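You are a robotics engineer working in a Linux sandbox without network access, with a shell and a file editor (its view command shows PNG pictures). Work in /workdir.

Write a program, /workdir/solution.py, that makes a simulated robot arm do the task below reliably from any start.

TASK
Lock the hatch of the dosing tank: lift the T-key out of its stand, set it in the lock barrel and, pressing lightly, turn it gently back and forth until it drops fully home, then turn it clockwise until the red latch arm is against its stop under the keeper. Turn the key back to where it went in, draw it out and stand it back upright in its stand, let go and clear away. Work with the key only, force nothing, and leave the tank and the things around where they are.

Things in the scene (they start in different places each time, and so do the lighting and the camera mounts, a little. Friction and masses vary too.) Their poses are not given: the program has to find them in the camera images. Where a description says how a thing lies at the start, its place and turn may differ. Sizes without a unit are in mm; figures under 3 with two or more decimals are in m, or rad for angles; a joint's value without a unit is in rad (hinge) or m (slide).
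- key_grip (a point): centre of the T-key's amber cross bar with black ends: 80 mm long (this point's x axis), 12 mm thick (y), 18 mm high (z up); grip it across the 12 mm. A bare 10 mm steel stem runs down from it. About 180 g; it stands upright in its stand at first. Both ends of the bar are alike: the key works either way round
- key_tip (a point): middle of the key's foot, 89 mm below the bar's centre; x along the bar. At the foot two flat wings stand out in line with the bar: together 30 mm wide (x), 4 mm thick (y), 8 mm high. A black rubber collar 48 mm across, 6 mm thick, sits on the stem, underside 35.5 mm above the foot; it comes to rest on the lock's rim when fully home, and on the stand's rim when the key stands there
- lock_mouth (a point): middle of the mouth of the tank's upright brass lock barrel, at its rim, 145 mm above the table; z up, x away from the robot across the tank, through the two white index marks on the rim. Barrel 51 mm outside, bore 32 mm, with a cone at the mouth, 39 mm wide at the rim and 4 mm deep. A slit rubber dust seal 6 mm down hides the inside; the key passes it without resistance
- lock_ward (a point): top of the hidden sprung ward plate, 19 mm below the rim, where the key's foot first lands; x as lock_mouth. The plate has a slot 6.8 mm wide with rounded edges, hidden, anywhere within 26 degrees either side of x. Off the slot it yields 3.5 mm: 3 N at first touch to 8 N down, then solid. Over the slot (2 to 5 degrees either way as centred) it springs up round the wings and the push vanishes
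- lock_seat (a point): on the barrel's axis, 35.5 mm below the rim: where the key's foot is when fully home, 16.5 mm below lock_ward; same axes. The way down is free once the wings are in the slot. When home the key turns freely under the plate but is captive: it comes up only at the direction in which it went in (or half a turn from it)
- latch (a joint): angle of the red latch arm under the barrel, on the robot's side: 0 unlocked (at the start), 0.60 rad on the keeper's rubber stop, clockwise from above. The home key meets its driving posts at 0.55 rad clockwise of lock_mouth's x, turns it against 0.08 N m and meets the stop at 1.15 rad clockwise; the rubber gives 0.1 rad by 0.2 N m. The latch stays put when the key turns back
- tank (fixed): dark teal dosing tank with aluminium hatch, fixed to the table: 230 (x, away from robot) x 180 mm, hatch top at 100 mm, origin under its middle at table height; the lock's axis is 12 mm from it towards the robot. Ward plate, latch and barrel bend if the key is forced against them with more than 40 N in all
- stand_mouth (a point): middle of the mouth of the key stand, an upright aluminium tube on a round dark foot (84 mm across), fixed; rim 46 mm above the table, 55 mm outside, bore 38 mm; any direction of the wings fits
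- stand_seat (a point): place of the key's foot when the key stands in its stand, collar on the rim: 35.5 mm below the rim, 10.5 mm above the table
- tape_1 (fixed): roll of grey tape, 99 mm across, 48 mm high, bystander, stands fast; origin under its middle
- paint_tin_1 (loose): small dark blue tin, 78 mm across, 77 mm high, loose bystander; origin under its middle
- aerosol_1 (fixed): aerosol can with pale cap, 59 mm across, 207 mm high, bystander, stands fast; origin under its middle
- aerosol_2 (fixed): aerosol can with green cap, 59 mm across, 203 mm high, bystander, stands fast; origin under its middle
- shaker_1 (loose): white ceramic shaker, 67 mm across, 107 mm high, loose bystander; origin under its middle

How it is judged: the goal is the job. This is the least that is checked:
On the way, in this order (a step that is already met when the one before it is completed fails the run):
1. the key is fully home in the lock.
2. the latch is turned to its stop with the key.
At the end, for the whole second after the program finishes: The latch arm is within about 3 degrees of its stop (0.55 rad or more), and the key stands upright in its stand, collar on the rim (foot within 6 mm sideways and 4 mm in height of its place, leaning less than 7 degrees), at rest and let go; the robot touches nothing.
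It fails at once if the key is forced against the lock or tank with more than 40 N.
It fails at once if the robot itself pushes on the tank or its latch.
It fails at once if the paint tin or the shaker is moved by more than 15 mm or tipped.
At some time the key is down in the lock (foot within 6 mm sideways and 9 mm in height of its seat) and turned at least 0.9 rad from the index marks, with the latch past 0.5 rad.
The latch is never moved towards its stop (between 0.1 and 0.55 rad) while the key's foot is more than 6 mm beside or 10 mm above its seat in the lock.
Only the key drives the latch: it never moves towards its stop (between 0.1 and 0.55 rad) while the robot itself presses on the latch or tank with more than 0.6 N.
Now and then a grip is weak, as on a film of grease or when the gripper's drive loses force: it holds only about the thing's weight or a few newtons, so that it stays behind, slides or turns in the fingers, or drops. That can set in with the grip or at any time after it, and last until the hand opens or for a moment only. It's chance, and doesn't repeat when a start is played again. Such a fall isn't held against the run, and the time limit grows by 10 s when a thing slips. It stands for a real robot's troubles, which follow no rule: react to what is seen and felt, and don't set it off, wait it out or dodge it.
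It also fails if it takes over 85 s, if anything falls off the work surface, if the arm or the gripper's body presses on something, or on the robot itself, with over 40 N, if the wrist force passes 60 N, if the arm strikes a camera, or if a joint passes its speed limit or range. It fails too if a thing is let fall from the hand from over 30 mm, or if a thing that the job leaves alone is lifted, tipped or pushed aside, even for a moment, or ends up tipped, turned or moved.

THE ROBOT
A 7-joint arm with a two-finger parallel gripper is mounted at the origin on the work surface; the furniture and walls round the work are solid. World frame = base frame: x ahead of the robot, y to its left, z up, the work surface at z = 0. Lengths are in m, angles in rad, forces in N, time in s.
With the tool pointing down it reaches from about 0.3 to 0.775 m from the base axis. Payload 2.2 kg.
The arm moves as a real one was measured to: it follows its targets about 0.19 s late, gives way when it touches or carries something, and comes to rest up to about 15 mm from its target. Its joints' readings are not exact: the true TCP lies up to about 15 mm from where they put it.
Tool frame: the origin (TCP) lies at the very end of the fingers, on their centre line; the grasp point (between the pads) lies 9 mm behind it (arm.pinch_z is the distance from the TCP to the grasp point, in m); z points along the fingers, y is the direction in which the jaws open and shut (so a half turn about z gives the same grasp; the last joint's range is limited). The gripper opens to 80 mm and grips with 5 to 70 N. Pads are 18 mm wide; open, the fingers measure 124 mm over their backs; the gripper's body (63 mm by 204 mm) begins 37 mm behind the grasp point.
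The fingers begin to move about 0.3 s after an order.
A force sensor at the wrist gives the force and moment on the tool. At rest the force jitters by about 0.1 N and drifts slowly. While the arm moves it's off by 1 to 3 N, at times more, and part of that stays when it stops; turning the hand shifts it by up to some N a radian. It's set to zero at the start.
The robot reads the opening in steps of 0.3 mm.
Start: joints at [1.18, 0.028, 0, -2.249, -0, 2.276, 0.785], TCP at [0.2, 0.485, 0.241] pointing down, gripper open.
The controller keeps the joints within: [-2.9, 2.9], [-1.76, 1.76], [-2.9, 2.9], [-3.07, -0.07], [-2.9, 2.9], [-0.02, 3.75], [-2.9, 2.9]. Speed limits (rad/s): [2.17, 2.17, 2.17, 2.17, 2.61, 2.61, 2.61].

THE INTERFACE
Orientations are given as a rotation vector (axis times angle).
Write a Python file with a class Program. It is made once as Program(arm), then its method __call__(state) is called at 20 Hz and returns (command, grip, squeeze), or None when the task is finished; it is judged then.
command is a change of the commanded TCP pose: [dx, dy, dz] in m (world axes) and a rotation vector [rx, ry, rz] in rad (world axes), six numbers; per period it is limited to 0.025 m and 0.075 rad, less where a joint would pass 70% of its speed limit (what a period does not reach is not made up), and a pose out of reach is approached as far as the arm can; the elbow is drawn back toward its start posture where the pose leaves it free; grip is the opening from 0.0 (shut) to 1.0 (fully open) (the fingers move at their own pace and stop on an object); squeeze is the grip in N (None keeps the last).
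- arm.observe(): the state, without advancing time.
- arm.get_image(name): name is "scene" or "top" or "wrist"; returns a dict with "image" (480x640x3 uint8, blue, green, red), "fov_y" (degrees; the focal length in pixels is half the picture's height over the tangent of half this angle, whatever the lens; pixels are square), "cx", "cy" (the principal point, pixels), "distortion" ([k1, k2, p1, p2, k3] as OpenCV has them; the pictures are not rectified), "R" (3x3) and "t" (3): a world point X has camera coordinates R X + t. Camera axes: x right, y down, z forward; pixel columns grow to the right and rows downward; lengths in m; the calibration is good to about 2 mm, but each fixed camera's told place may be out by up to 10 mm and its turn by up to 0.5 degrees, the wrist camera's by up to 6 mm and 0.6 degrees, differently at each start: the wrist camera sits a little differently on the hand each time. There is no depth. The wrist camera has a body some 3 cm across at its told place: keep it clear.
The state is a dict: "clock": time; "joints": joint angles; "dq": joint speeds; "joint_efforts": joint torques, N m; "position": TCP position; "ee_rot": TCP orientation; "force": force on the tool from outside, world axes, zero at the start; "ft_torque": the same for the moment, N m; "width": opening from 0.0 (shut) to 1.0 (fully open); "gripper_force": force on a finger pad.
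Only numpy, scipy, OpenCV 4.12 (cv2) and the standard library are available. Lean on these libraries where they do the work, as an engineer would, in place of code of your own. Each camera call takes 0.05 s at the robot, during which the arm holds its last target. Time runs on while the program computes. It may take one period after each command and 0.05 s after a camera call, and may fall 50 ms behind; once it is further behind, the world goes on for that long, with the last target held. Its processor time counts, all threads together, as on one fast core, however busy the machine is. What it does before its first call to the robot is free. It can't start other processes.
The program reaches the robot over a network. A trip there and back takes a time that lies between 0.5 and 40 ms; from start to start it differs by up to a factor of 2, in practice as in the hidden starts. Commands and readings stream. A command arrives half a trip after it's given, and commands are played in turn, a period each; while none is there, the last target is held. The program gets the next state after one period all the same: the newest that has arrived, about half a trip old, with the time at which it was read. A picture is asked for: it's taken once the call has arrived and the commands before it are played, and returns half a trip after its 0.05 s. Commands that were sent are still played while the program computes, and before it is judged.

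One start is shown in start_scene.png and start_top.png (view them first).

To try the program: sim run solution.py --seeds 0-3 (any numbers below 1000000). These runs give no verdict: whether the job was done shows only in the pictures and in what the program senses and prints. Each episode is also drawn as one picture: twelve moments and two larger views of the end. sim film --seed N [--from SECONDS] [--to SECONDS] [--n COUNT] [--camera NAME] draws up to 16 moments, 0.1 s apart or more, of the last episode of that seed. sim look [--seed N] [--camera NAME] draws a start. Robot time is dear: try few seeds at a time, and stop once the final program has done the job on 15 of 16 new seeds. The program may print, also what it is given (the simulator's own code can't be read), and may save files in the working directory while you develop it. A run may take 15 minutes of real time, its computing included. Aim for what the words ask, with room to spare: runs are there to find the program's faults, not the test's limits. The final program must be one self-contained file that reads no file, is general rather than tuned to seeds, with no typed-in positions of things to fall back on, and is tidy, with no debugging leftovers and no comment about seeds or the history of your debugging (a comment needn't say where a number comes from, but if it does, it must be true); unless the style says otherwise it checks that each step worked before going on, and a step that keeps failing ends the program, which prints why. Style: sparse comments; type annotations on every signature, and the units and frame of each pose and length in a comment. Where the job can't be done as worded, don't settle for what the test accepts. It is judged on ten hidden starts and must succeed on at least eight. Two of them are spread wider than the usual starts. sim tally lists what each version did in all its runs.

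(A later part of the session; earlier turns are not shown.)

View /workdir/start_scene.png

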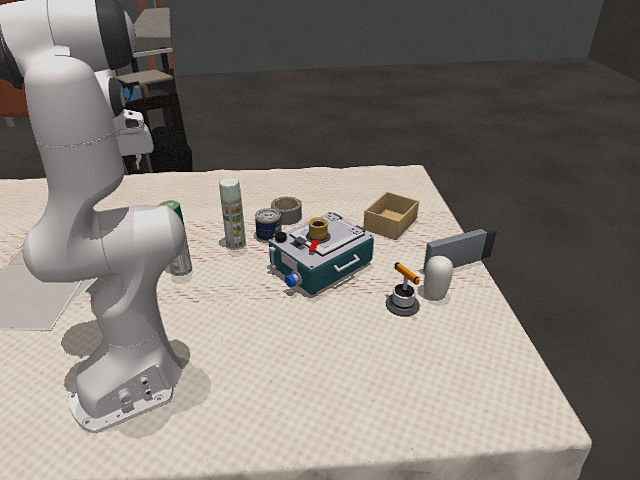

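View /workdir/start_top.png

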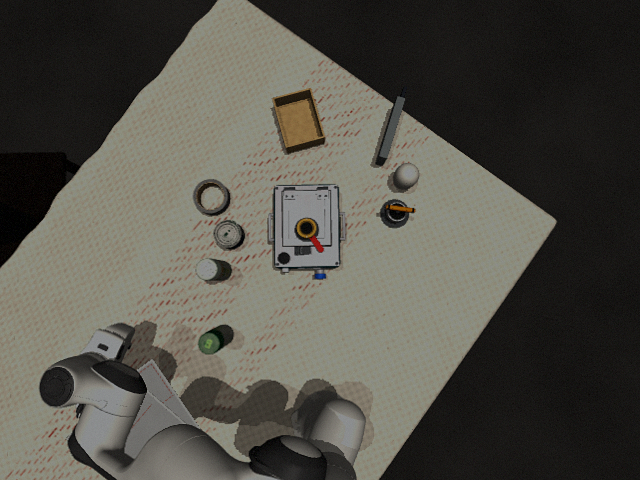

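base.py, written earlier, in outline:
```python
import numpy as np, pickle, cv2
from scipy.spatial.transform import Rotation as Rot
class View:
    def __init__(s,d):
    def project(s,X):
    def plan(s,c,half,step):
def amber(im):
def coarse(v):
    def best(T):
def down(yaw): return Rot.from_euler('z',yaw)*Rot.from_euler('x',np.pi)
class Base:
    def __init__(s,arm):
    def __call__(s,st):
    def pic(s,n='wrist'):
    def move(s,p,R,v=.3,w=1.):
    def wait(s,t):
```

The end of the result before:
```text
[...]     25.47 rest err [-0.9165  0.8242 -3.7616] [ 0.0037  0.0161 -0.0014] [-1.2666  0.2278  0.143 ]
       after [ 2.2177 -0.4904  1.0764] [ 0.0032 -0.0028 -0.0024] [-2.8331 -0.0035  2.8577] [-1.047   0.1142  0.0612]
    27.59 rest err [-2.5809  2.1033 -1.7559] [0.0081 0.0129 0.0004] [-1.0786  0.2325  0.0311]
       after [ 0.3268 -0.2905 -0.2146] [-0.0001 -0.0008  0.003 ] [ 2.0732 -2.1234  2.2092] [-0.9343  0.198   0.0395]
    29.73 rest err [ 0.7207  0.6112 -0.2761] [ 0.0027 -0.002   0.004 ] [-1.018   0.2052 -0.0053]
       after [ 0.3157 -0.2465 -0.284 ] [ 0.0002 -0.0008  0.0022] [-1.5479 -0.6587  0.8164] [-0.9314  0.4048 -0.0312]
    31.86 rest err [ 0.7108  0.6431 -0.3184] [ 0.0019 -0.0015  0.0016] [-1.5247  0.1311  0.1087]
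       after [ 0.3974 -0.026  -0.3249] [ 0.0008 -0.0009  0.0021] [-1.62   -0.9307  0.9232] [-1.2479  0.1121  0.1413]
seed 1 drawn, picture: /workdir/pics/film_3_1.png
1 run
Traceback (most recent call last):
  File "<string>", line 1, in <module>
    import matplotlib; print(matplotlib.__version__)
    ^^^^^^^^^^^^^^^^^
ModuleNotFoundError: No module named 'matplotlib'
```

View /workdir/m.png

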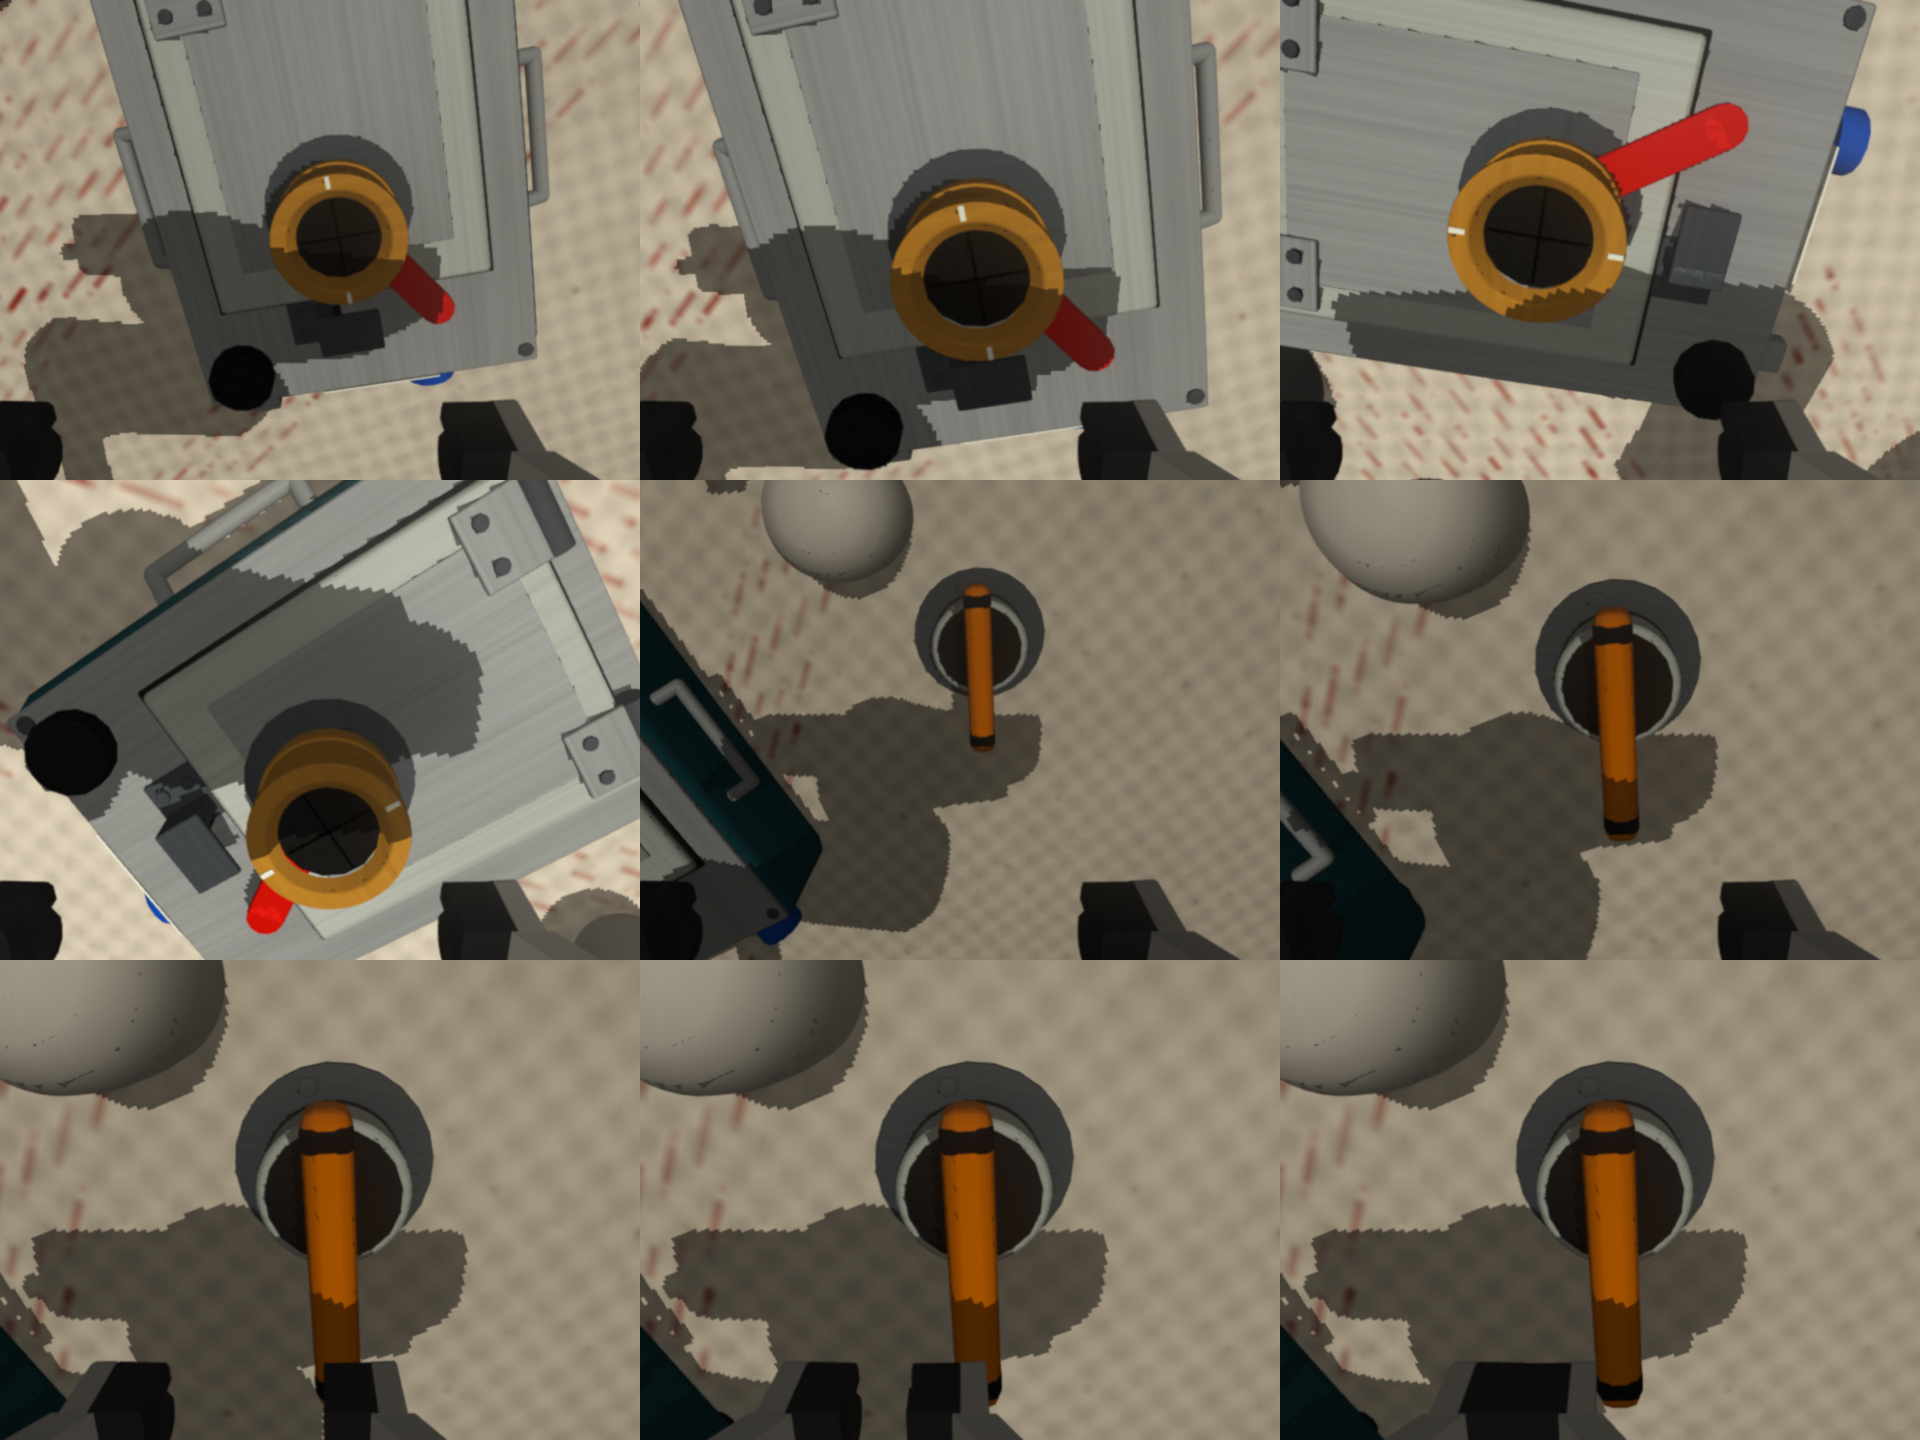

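```bash
cd /workdir; cat > t2.py <<'E'
from base import *
log,pics=pickle.load(open('d/p1.pkl','rb'))
for l in log[105:200:2]:
    print(round(l['clock'],2),l['cp']*1e3,l['position']*1e3,(Rot.from_rotvec(l['ee_rot'])*Rot.from_rotvec(l['cR']).inv()).as_rotvec(),l['force'].round(2),l['ft_torque'].round(3),l['joints'][[1,3,5]])
W=[(View(d),st) for n,d,st in pics if n=='wrist']
for v,st in W[:3]:
    R=Rot.from_rotvec(st['ee_rot']).as_matrix(); print(R.T@(v.C-st['position']), v.R@R)
print([(st['width'],st['gripper_force']) for v,st in W])
g=lambda im:(255*(im/255.)**.5).astype(np.uint8)
ims=[]
for i in (0,6,8,10):
    v,st=W[i];R=Rot.from_rotvec(st['ee_rot']); w=st['width']*.04
    im=cv2.resize(g(v.image[380:]),None,fx=3,fy=3,interpolation=cv2.INTER_CUBIC)
    for q in v.project(R.apply([[x,y,z] for x in(.009,-.009) for y in (w,-w) for z in (0,-.018)])+st['position']):
        cv2.circle(im,(int(q[0]*3+1),int((q[1]-380)*3+1)),3,(0,0,255),-1)
    ims.append(im)
d=pickle.load(open('d/start_76599125.pkl','rb'));ims.append(cv2.resize(g(d['wrist']['image'][380:]),None,fx=3,fy=3))
cv2.imwrite('m.png',np.vstack(ims))
E
python3 t2.py
```

View /workdir/m.png

```text
5.53 [538.3839   4.4852 297.2903] [536.1842   2.5814 299.5726] [-0.0171 -0.0062 -0.0046] [-0.81  0.12  0.49] [-0.009  0.001 -0.006] [-0.0155 -2.1392  2.126 ]
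5.72 [537.1762   3.7767 276.8437] [536.1854   2.5498 299.5895] [-0.011  -0.0047 -0.0029] [-1.    0.23  0.22] [-0.008  0.003 -0.004] [-0.0155 -2.1392  2.126 ]
5.82 [535.6702   2.8932 251.3471] [536.1541   2.463  299.0959] [-0.0034 -0.0019 -0.0009] [-1.18  0.13  0.67] [ 0.     0.013 -0.004] [-0.0145 -2.1392  2.126 ]
5.92 [535.    2.5 240. ] [536.141    2.2337 293.4212] [-0.0015  0.0025 -0.0003] [-1.33  0.31  1.72] [ 0.008 -0.     0.001] [-0.0065 -2.1442  2.1353]
6.02 [535.    2.5 240. ] [536.561    1.8578 276.8054] [-0.0049  0.     -0.0006] [-0.72  0.64  0.89] [ 0.012 -0.03  -0.003] [ 0.0126 -2.1673  2.1796]
6.12 [535.    2.5 240. ] [535.1861   1.4321 255.3585] [-0.0095  0.0055 -0.0005] [-0.98  0.5  -1.22] [ 0.001  0.002 -0.005] [ 0.0391 -2.1931  2.2261]
6.22 [535.    2.5 240. ] [533.9314   1.1869 241.238 ] [-0.013   0.0151 -0.0002] [-1.22  0.55 -1.  ] [ 0.008  0.009 -0.004] [ 0.0603 -2.2043  2.2485]
6.32 [535.    2.5 240. ] [534.0141   1.1162 236.9115] [-0.014   0.0189 -0.0001] [-1.11  0.12 -1.05] [ 0.017 -0.027  0.006] [ 0.0687 -2.205   2.2537]
6.42 [535.    2.5 240. ] [534.199    1.0353 236.9498] [-0.0137  0.0181 -0.0003] [-1.05  0.16  0.13] [ 0.013 -0.028 -0.001] [ 0.0687 -2.205   2.2546]
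6.52 [535.0854   2.6909 240.3647] [534.2886   0.9096 236.9605] [-0.0149  0.0199 -0.0007] [-1.23  0.06  0.08] [ 0.012 -0.021 -0.004] [ 0.0687 -2.205   2.255 ]
6.62 [535.2508   3.0839 241.0971] [534.3129   0.8567 236.9427] [-0.0177  0.0241 -0.001 ] [-1.08  0.14  0.06] [ 0.007 -0.028 -0.008] [ 0.0687 -2.205   2.2551]
6.72 [535.3789   3.4711 241.8215] [534.5636   0.9013 237.0125] [-0.0204  0.0271 -0.0011] [-1.16 -0.03  0.08] [ 0.007 -0.014  0.001] [ 0.0687 -2.205   2.2563]
6.82 [535.3706   3.8389 242.4978] [535.2078   0.9949 237.2531] [-0.023   0.0276 -0.0012] [-0.92  0.24 -0.3 ] [ 0.012 -0.014 -0.002] [ 0.0687 -2.205   2.2592]
6.92 [535.1931   4.1794 243.0752] [535.9152   1.1141 237.7349] [-0.0255  0.0268 -0.0012] [-1.17  0.34 -0.19] [ 0.025 -0.009 -0.001] [ 0.0682 -2.205   2.2623]
7.02 [534.8625   4.4786 243.4894] [536.5217   1.3195 238.4723] [-0.0271  0.0254 -0.0017] [-0.62  0.1   0.18] [ 0.006 -0.017 -0.003] [ 0.0672 -2.205   2.2646]
7.12 [534.4141   4.6999 243.6986] [536.9685   1.6723 239.3491] [-0.0272  0.0237 -0.0033] [-1.23  0.28  0.19] [ 0.002 -0.001 -0.004] [ 0.0657 -2.205   2.266 ]
7.22 [533.887    4.8326 243.6992] [537.2611   2.0353 240.2053] [-0.0265  0.0221 -0.0047] [-0.92  0.29  0.02] [ 0.005 -0.    -0.004] [ 0.0642 -2.205   2.2667]
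7.32 [533.3154   4.8909 243.5228] [537.4139   2.3184 240.8946] [-0.0253  0.0208 -0.0055] [-1.05 -0.21  0.25] [ 0.003 -0.005  0.002] [ 0.0629 -2.205   2.2669]
7.42 [532.721    4.9039 243.2206] [537.4944   2.4783 241.3627] [-0.0239  0.0199 -0.0058] [-1.2  -0.18 -0.03] [-0.002  0.006 -0.008] [ 0.062  -2.205   2.2669]
7.52 [532.1156   4.8962 242.8516] [537.5261   2.544  241.5744] [-0.0226  0.0193 -0.0058] [-1.27 -0.04  0.24] [-0.002  0.005 -0.002] [ 0.0615 -2.205   2.2669]
7.62 [531.5336   4.8816 242.4852] [537.3694   2.5633 241.4842] [-0.0216  0.0192 -0.0056] [-1.26  0.16 -0.08] [-0.005  0.004  0.   ] [ 0.0612 -2.2056  2.2672]
7.72 [531.5193   4.7155 239.4906] [536.9851   2.5531 241.1245] [-0.0195  0.018  -0.0048] [-0.9  -0.    0.33] [-0.013  0.003 -0.001] [ 0.0608 -2.2071  2.2681]
7.9 [533.1347   3.6873 221.1629] [536.037    2.5812 240.3212] [-0.0095  0.0099 -0.0023] [-0.93 -0.04  0.1 ] [-0.001  0.015 -0.003] [ 0.0596 -2.2108  2.27  ]
8.0 [534.7501   2.6591 202.8353] [535.6629   2.5896 239.5386] [ 0.0001  0.0008 -0.0004] [-0.7   0.11  1.03] [ 0.004 -0.011 -0.011] [ 0.0594 -2.2134  2.2731]
8.1 [535.    2.5 200. ] [534.5498   2.5348 234.7075] [ 0.0013 -0.0028 -0.0002] [-1.27  0.13  1.79] [ 0.005  0.004 -0.005] [ 0.0625 -2.224   2.289 ]
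8.2 [535.    2.5 200. ] [533.2957   2.3007 222.5347] [-0.0003 -0.0005 -0.0003] [-1.01  0.88 -0.14] [0.002 0.008 0.007] [ 0.079  -2.2376  2.3168]
8.3 [535.    2.5 200. ] [532.5854   2.0532 209.1463] [-0.0024  0.0077 -0.0003] [-1.49  0.4  -0.31] [-0.002  0.012 -0.014] [ 0.1027 -2.244   2.3386]
8.4 [535.    2.5 200. ] [532.682    1.9497 201.1549] [-0.0037  0.014  -0.0001] [-0.51  0.11 -0.54] [-0.001 -0.023 -0.001] [ 0.1192 -2.2442  2.3489]
8.5 [535.    2.5 200. ] [532.625    1.9348 198.607 ] [-0.0039  0.0164 -0.0001] [-0.63  0.17 -0.33] [-0.    -0.024  0.002] [ 0.1245 -2.2442  2.3518]
8.6 [535.    2.5 200. ] [532.74     1.9292 198.6294] [-0.0036  0.0159 -0.0002] [-1.09  0.29  0.07] [ 0.002 -0.018 -0.004] [ 0.1245 -2.2442  2.3523]
8.7 [535.5326   2.6376 200.3277] [532.7862   1.9254 198.634 ] [-0.0041  0.0195 -0.0003] [-1.09  0.16  0.16] [ 0.01  -0.035  0.002] [ 0.1245 -2.2442  2.3525]
8.8 [536.057    2.7741 200.6554] [532.8394   1.9355 198.6412] [-0.0046  0.023  -0.0005] [-1.2   0.09 -0.07] [ 0.009 -0.017  0.003] [ 0.1245 -2.2442  2.3528]
8.9 [536.4956   2.8997 200.9533] [533.318    1.9905 198.8122] [-0.0049  0.0242 -0.0005] [-1.1   0.07  0.32] [-0.003 -0.016 -0.005] [ 0.1245 -2.2442  2.355 ]
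9.0 [536.771    3.0072 201.1897] [534.0401   2.0726 199.0887] [-0.0053  0.0235 -0.0005] [-1.03 -0.02  0.12] [ 0.004 -0.02  -0.005] [ 0.1245 -2.2442  2.3583]
9.1 [536.871    3.0941 201.36  ] [534.759    2.1609 199.3556] [-0.0055  0.0221 -0.0004] [-1.08 -0.03 -0.03] [ 0.004 -0.008 -0.004] [ 0.1245 -2.2442  2.3616]
9.2 [536.8165   3.1598 201.4708] [535.3692   2.2474 199.5919] [-0.0057  0.0204 -0.0003] [-0.88  0.06  0.19] [ 0.001 -0.002 -0.006] [ 0.1245 -2.2442  2.3643]
9.3 [536.6441   3.2087 201.5379] [535.8201   2.313  199.7579] [-0.0059  0.019  -0.0002] [-0.85  0.18  0.25] [ 0.001 -0.001 -0.003] [ 0.1245 -2.2442  2.3664]
9.4 [536.3918   3.2458 201.5743] [536.1141   2.3539 199.8738] [-0.006   0.0179 -0.0002] [-0.99  0.09 -0.07] [-0.002  0.004 -0.   ] [ 0.1245 -2.2442  2.3678]
9.5 [536.0946   3.2734 201.5953] [536.2717   2.3953 199.9238] [-0.006   0.0172 -0.0001] [-0.92  0.17 -0.03] [-0.009 -0.005  0.003] [ 0.1245 -2.2442  2.3685]
9.6 [535.7761   3.2952 201.6094] [536.3388   2.4192 199.9439] [-0.0061  0.0168 -0.0001] [-0.84  0.1   0.17] [ 0.003  0.004 -0.003] [ 0.1245 -2.2442  2.3688]
9.7 [535.4537   3.3124 201.6233] [536.3425   2.4328 199.9394] [-0.006   0.0167 -0.0001] [-1.01  0.11  0.15] [-0.007 -0.003 -0.009] [ 0.1245 -2.2442  2.3688]
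9.8 [535.1314   3.3257 201.6388] [536.3424   2.4493 199.9341] [-0.006   0.0166 -0.0001] [-1.11  0.04  0.21] [ 0.004 -0.002 -0.002] [ 0.1245 -2.2442  2.3688]
9.97 [535.1306   3.3201 201.6276] [536.3383   2.4744 199.9231] [-0.0056  0.0165  0.008 ] [-1.02  0.22  0.08] [-0.002  0.007 -0.006] [ 0.1245 -2.2442  2.3688]
10.07 [535.1279   3.3033 201.5944] [536.3374   2.4667 199.9194] [-0.0054  0.0162  0.0323] [-0.98  0.01  0.15] [ 0.005  0.003 -0.002] [ 0.1245 -2.2442  2.3688]
10.18 [535.1235   3.276  201.54  ] [536.3385   2.3218 199.9175] [-0.0051  0.0157  0.0718] [-1.01  0.22  0.26] [0.013 0.008 0.   ] [ 0.1245 -2.2442  2.3688]
10.28 [535.1176   3.2387 201.466 ] [536.3415   1.8202 199.9171] [-0.0048  0.015   0.1179] [-0.89 -0.26 -0.02] [-0.009  0.004  0.006] [ 0.1245 -2.2442  2.3688]
10.38 [535.1102   3.1925 201.3744] [536.338    1.4283 199.9152] [-0.0044  0.0142  0.1592] [-0.77  0.03  0.13] [-0.009  0.004  0.001] [ 0.1245 -2.2442  2.3688]
10.47 [535.1017   3.1387 201.2676] [536.341    1.3849 199.9165] [-0.0038  0.0133  0.1956] [-0.66  0.13 -0.  ] [-0.001 -0.003  0.016] [ 0.1245 -2.2442  2.3688]
[ 0.0707  0.012  -0.0925] [[-0.0009  1.     -0.0004]
 [-0.9455 -0.001  -0.3255]
 [-0.3255  0.0001  0.9455]]
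[ 0.0707  0.012  -0.0925] [[-0.0009  1.     -0.0005]
 [-0.9455 -0.001  -0.3255]
 [-0.3255  0.0002  0.9455]]
[ 0.0705  0.012  -0.0924] [[-0.0007  1.     -0.0003]
 [-0.9455 -0.0008 -0.3256]
 [-0.3256  0.0001  0.9455]]
[(0.9994285714285716, 0.0), (0.9994285714285716, 0.0), (0.9994285714285716, 0.0), (0.9994285714285716, 0.0), (0.9994285714285716, 0.0), (0.9994285714285716, 0.0), (0.9994285714285716, 0.0), (0.9994285714285716, 0.0), (0.39914285714285713, 0.0), (0.15085714285714288, 0.0), (0.006285714285714286, 0.0)]
```

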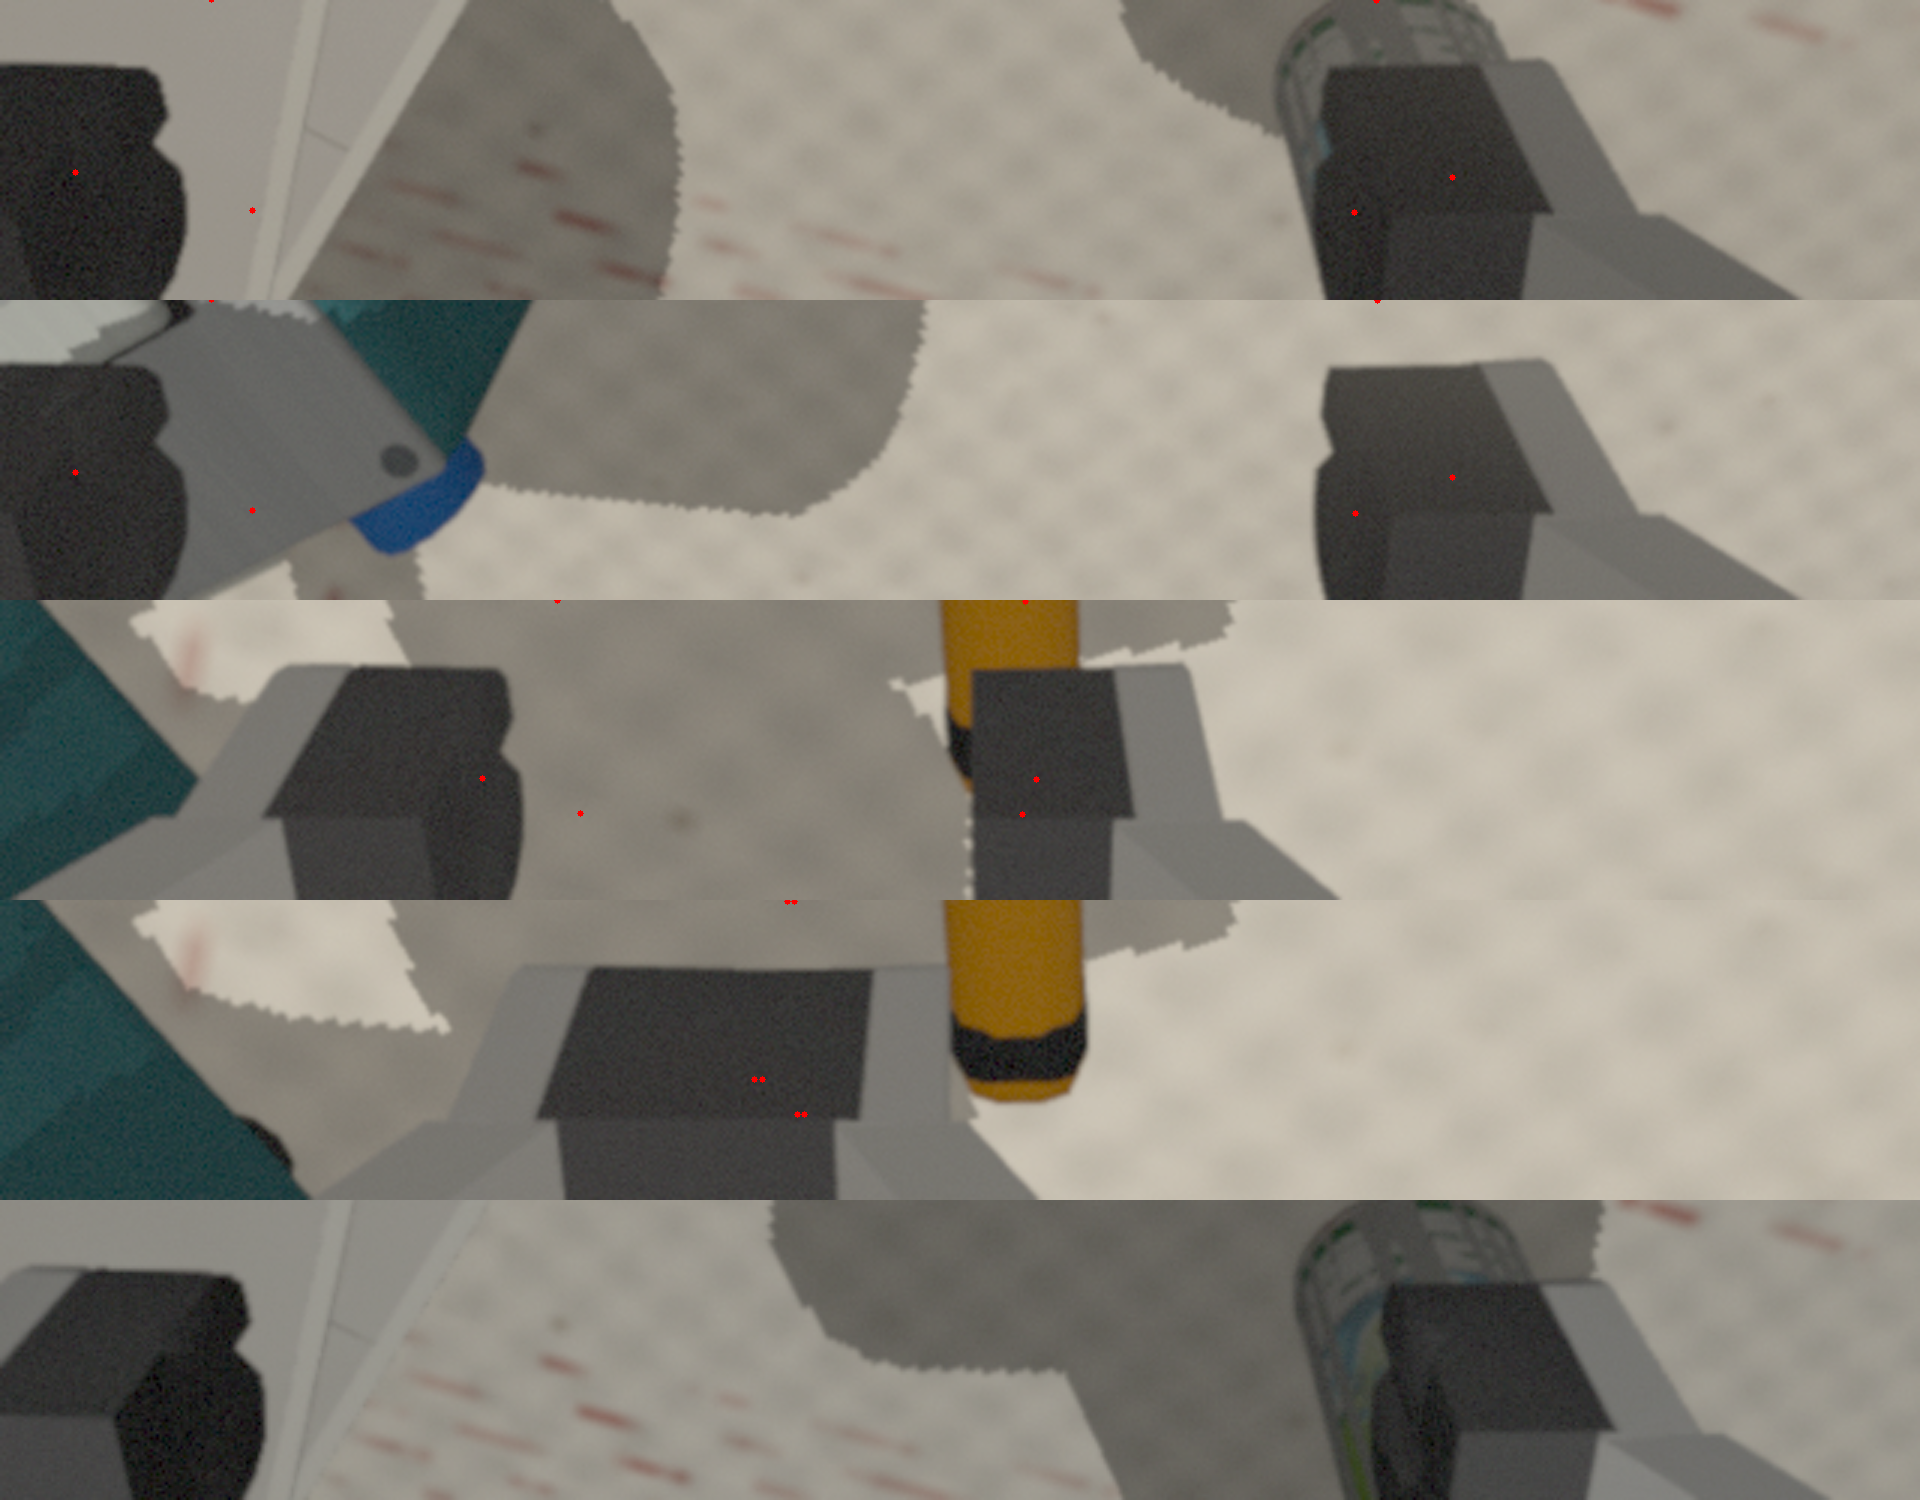

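```bash
cd /workdir; cat > t3.py <<'E'
from base import *
from scipy.optimize import least_squares
from scipy.ndimage import map_coordinates
log,pics=pickle.load(open('d/p1.pkl','rb'))
W=[(View(d),st) for n,d,st in pics if n=='wrist']
def yellow(im): return cv2.GaussianBlur(np.maximum(im[...,1].astype(np.float32)-im[...,0],0),(0,0),.8)
def edges(ch,uv,n,reach):
    s=np.arange(-reach-3,reach+3.01,.5)
    P=uv[:,None]+s[None,:,None]*n[:,None]
    v=map_coordinates(ch,[P[...,1],P[...,0]],order=1,mode='nearest')
    a,b=v[:,:-8],v[:,8:]
    sc=((a-b)/(a+b+20))[:,2:-2];k=sc.argmax(1)+6;i=np.arange(len(uv))[:,None]
    w=k[:,None]+np.arange(-6,6); g=np.maximum(v[i,w]-v[i,w+1],0)**2+1e-9
    return uv+n*((g*(s[w]+.25)).sum(1)/g.sum(1))[:,None],sc.max(1)>.25
def rim(v,c):
    ch=yellow(v.image);a=np.linspace(0,2*np.pi,120,endpoint=False);u=np.c_[np.cos(a),np.sin(a),0*a]
    for reach in (14,6,3):
        far=u@(v.C-c)<.0255-.004; near=u@(v.C-c)>.016
        M=np.r_[u[far]*.0255,u*.016-np.where(near,.004,.006)[:,None]*[0,0,1]];N=np.r_[u[far],-u]
        kind=np.r_[np.zeros(far.sum()),1+near]
        uv=v.project(c+M);n=v.project(c+M+N*1e-4)-uv;n/=np.linalg.norm(n,axis=1)[:,None]
        e,ok=edges(ch,uv,n,reach)
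        r=least_squares(lambda x:((v.project(x/1e3+M)-e)*n).sum(1)[ok],c*1e3,loss='cauchy',f_scale=reach/6);c=r.x/1e3
    print(c*1e3,ok.mean(),np.median(abs(r.fun)),[np.median(r.fun[kind[ok]==k]).round(2) for k in range(3)])
    return c,e[ok],M[ok],n[ok],kind[ok]
out=[];O=[]
for v,st in W[1:6]:
    c=np.array([.535,.0025,.145]);a=amber(v.plan(c,.06,.001));y,x=np.mgrid[-27:28,-27:28];r=np.hypot(x,y)
    T=((r>16)&(r<25.5))*1.-(r<16)*1.5
    l=cv2.minMaxLoc(cv2.filter2D(a,-1,T))[3];c[:2]+=np.array(l)*.001-.06
    o=rim(v,c);O.append((v,st,*o))
    im=cv2.resize(v.image,None,fx=3,fy=3)
    for q in o[1]:cv2.circle(im,(int(q[0]*3+1.5),int(q[1]*3+1.5)),1,(0,255,0),-1)
    q=(v.project(o[0])[0]*3).astype(int);out.append(im[q[1]-300:q[1]+300,q[0]-300:q[0]+300])
def res(x):
    R=[]
    for v,st,c,*_ in O:
        R.append(v.C*1e3+Rot.from_rotvec(st['ee_rot']).apply(x[:3]+Rot.from_rotvec(x[3:6]/1e3).apply(Rot.from_rotvec(st['ee_rot']).inv().apply(c-v.C)*1e3))-x[6:9])
    return np.r_[np.ravel(R),x[:3]/4*.2,x[3:6]/6*.2]
r=least_squares(res,np.zeros(9));print(r.x,'\n',r.fun[:15].reshape(-1,3))
out.append(cv2.resize(W[7][0].image[90:370,190:470],(600,600)))
cv2.imwrite('m.png',np.vstack([np.hstack(out[:3]),np.hstack(out[3:])]))
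E
python3 t3.py
```

View /workdir/m.png

```text
[544.4986 -17.963  149.894 ] 1.0 0.22478427666120343 [np.float64(0.22), np.float64(0.44), np.float64(0.04)]
[544.4137 -15.5135 149.7829] 1.0 0.29675072123056767 [np.float64(0.28), np.float64(0.67), np.float64(0.03)]
[544.3748 -13.8968 149.7568] 1.0 0.35363025014107285 [np.float64(0.16), np.float64(1.43), np.float64(-0.01)]
[549.6219 -13.911  149.4081] 0.9948979591836735 0.4055132412745631 [np.float64(0.16), np.float64(1.7), np.float64(-0.11)]
[542.4933 -18.3521 150.3577] 1.0 0.27300981121250056 [np.float64(0.16), np.float64(2.93), np.float64(0.07)]
[  2.3046   8.5726   0.147   34.9747   0.8296  -0.6806 546.9173 -17.6441 149.7255] 
 [[ 0.0906 -0.4579 -0.1811]
 [-0.0464 -0.0593 -0.2474]
 [-0.118   0.1253 -0.2309]
 [ 0.1827  0.1733  0.2369]
 [-0.1089  0.2187  0.4225]]
```

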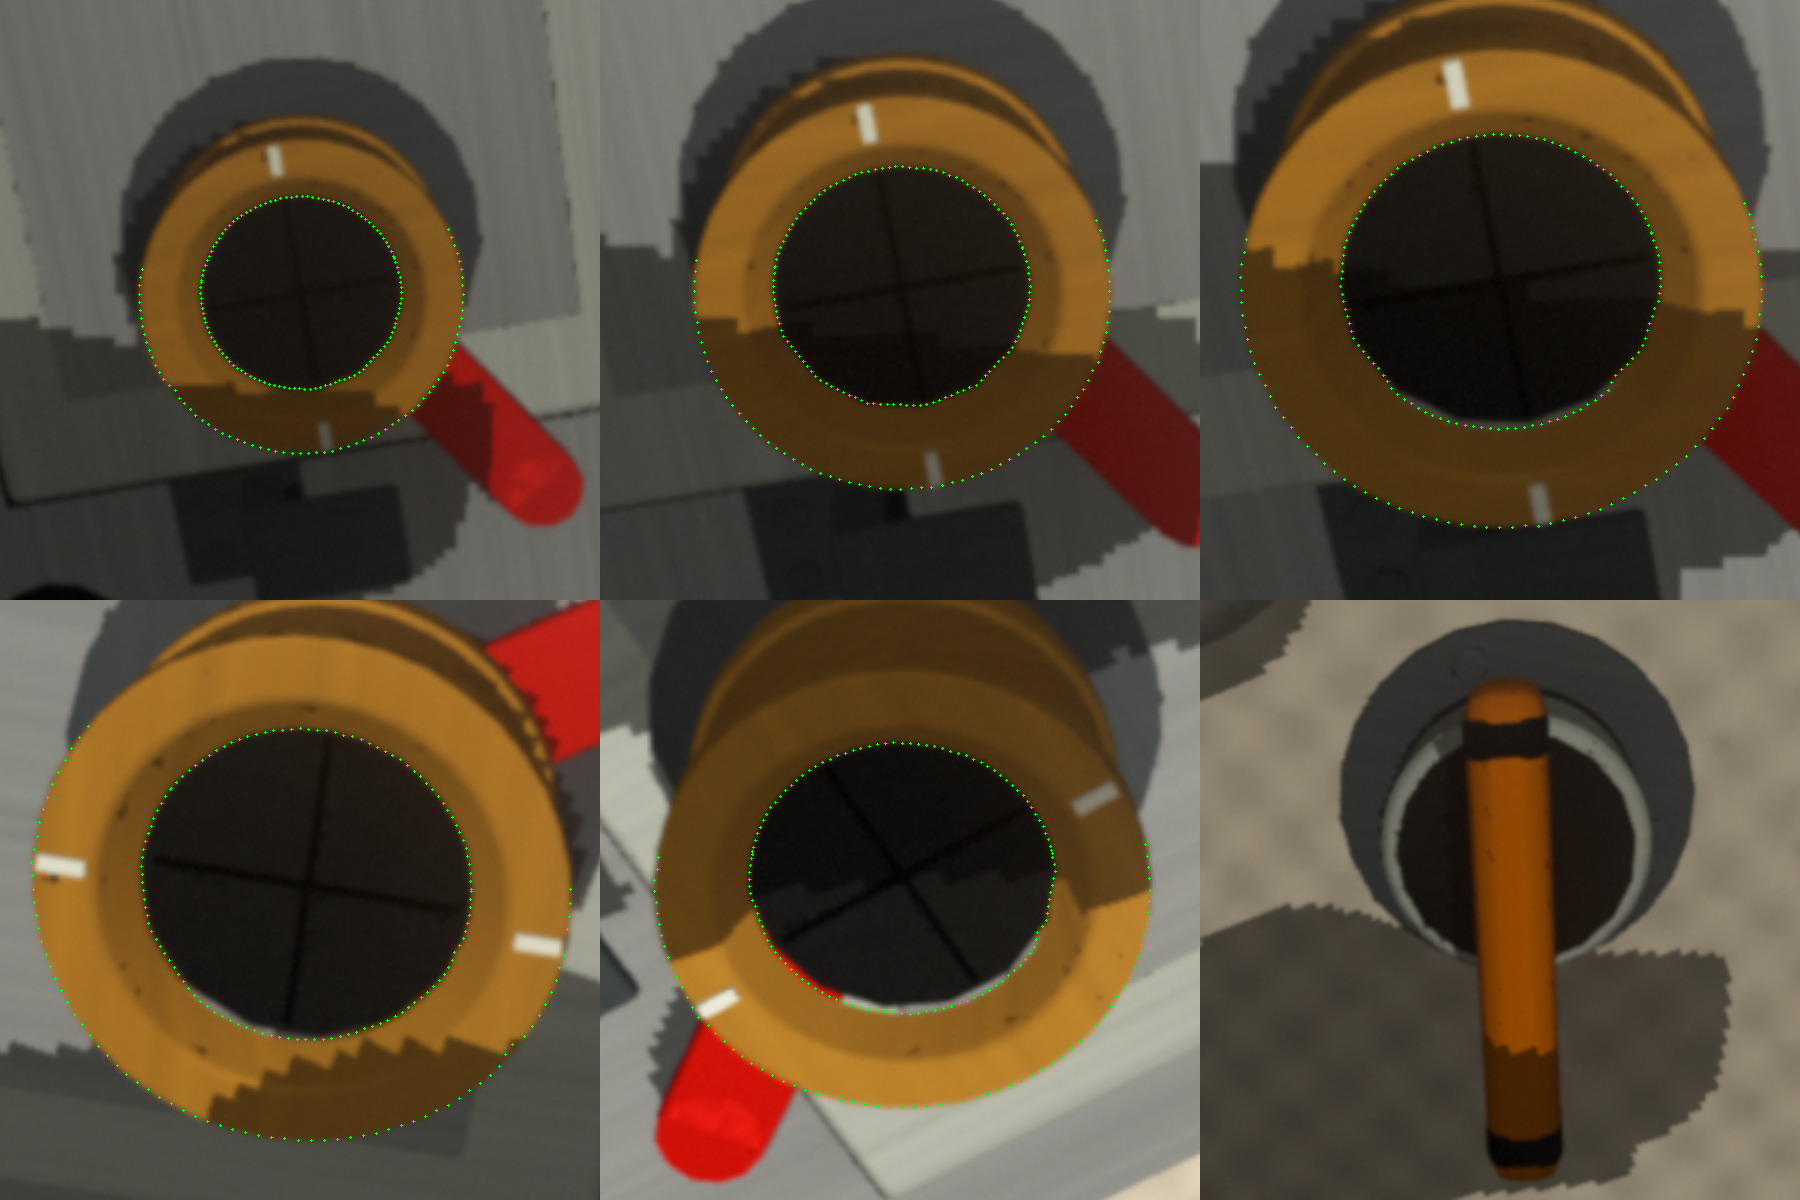

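```bash
cd /workdir; python3 -c "import scipy,sys;print(scipy.__version__,sys.version)"; for s in 2 3 4 5 6 7 8 9 10 11 12 13; do sim look --seed $s --camera wrist; done | awk '{print $2}' > l.txt
cat > t4.py <<'E'
exec(open('t3.py').read().split('def rim')[0])
ims=[cv2.imread(f.strip())[350:] for f in open('l.txt')]
top=np.vstack([np.hstack(ims[i:i+3]) for i in range(0,12,3)])
out=[]
for v,st in W[6:9]:
    f=v.image.astype(np.float32)
    ch=[cv2.GaussianBlur(np.maximum(f[...,2]-1.5*f[...,0],0),(0,0),.8),cv2.GaussianBlur(f.max(2),(0,0),.8)]
    c=np.array([.5575,-.2575,.11]);a=amber(v.plan(c,.08,.001))>.5
    (x,y),(w,h),an=cv2.minAreaRect(cv2.findNonZero(a.astype(np.uint8)));print(w,h)
    X=np.r_[c[:2]*1e3+[x,y]-80,104.5,0,0,np.radians(an+(90 if h>w else 0))*100,31,37]
    def pts(X,M,k):
        M=M.copy();M[k==1,0]*=X[6]/1e3;M[k==3,0]*=X[7]/1e3
        return Rot.from_euler('xyz',X[3:6]/100).apply(M)+X[:3]/1e3
    for reach in (10,6,3,3):
        R=Rot.from_euler('xyz',X[3:6]/100);C=R.inv().apply(v.C-X[:3]/1e3)
        F=[([x,s*.006,.003 if s*C[1]<.006 else -.003],[0,s,0],0) for x in np.linspace(-.028,.028,20) for s in(1,-1)]
        F+=[([s,y,.0088],[s,0,0],1) for s in(1,-1) for y in np.linspace(-.002,.002,5)]
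        F+=[([s,y,.0088],[-s,0,0],3) for s in(1,-1) for y in np.linspace(-.002,.002,5)]
        for t in np.arange(0,6.28,.08):
            u=np.array([np.cos(t),np.sin(t),0]);P=u*.024+[0,0,-.0535 if u@C>.024 else -.0475]
            if abs((P+(C-P)*(-P[2])/(C[2]-P[2]))[1])>.010:F.append((P,-u,2))
        M,N,k=[np.array(z,float) for z in zip(*F)]
        P=pts(X,M,k);uv=v.project(P);n=v.project(P+R.apply(N)*1e-4)-uv;n/=np.linalg.norm(n,axis=1)[:,None]
        e,ok=edges(ch[0],uv,n,reach);e[k==2],ok[k==2]=edges(ch[1],uv[k==2],n[k==2],reach)
        r=least_squares(lambda x:((v.project(pts(x,M,k))-e)*n).sum(1)[ok],X,loss='cauchy',f_scale=reach/5);X=r.x
    print(X,ok.mean(),[np.median(abs(r.fun[k[ok]==j])).round(2) for j in range(4)],[np.median((r.fun[k[ok]==j])).round(2) for j in range(4)])
    im=cv2.resize(v.image,None,fx=3,fy=3)
    for q in v.project(pts(X,M,k)):cv2.circle(im,(int(q[0]*3+1.5),int(q[1]*3+1.5)),1,(0,255,0),-1)
    out.append(im[250:1400,680:1320])
cv2.imwrite('m.png',np.vstack([top,np.hstack(out)]))
E
python3 t4.py
```

View /workdir/m.png

```text
1.16.1 3.13.15 (main, Aug  5 2026, 12:25:43) [GCC 15.3.0]
12.512374877929688 80.95642852783203
[ 560.7044 -280.0358   97.4481    2.583     2.5371  283.7815   31.9276   37.0039] 1.0 [np.float64(0.14), np.float64(0.09), np.float64(0.17), np.float64(0.06)] [np.float64(0.14), np.float64(-0.03), np.float64(0.05), np.float64(-0.02)]
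12.498647689819336 81.97643280029297
[ 561.782  -276.8679   99.494     2.5156    3.5753  284.1761   32.2874   37.4245] 1.0 [np.float64(0.21), np.float64(0.12), np.float64(0.26), np.float64(0.12)] [np.float64(-0.19), np.float64(0.04), np.float64(-0.08), np.float64(0.04)]
12.49695110321045 72.67303466796875
[ 565.006  -276.1561  100.3386    2.0939   -0.6297  284.0754   27.9108   37.    ] 0.8256880733944955 [np.float64(1.75), np.float64(0.06), np.float64(0.28), np.float64(nan)] [np.float64(-0.36), np.float64(0.0), np.float64(-0.08), np.float64(nan)]
numpy/_core/fromnumeric.py:3860: RuntimeWarning: Mean of empty slice.
  return _methods._mean(a, axis=axis, dtype=dtype,
numpy/_core/_methods.py:144: RuntimeWarning: invalid value encountered in scalar divide
  ret = ret.dtype.type(ret / rcount)
```

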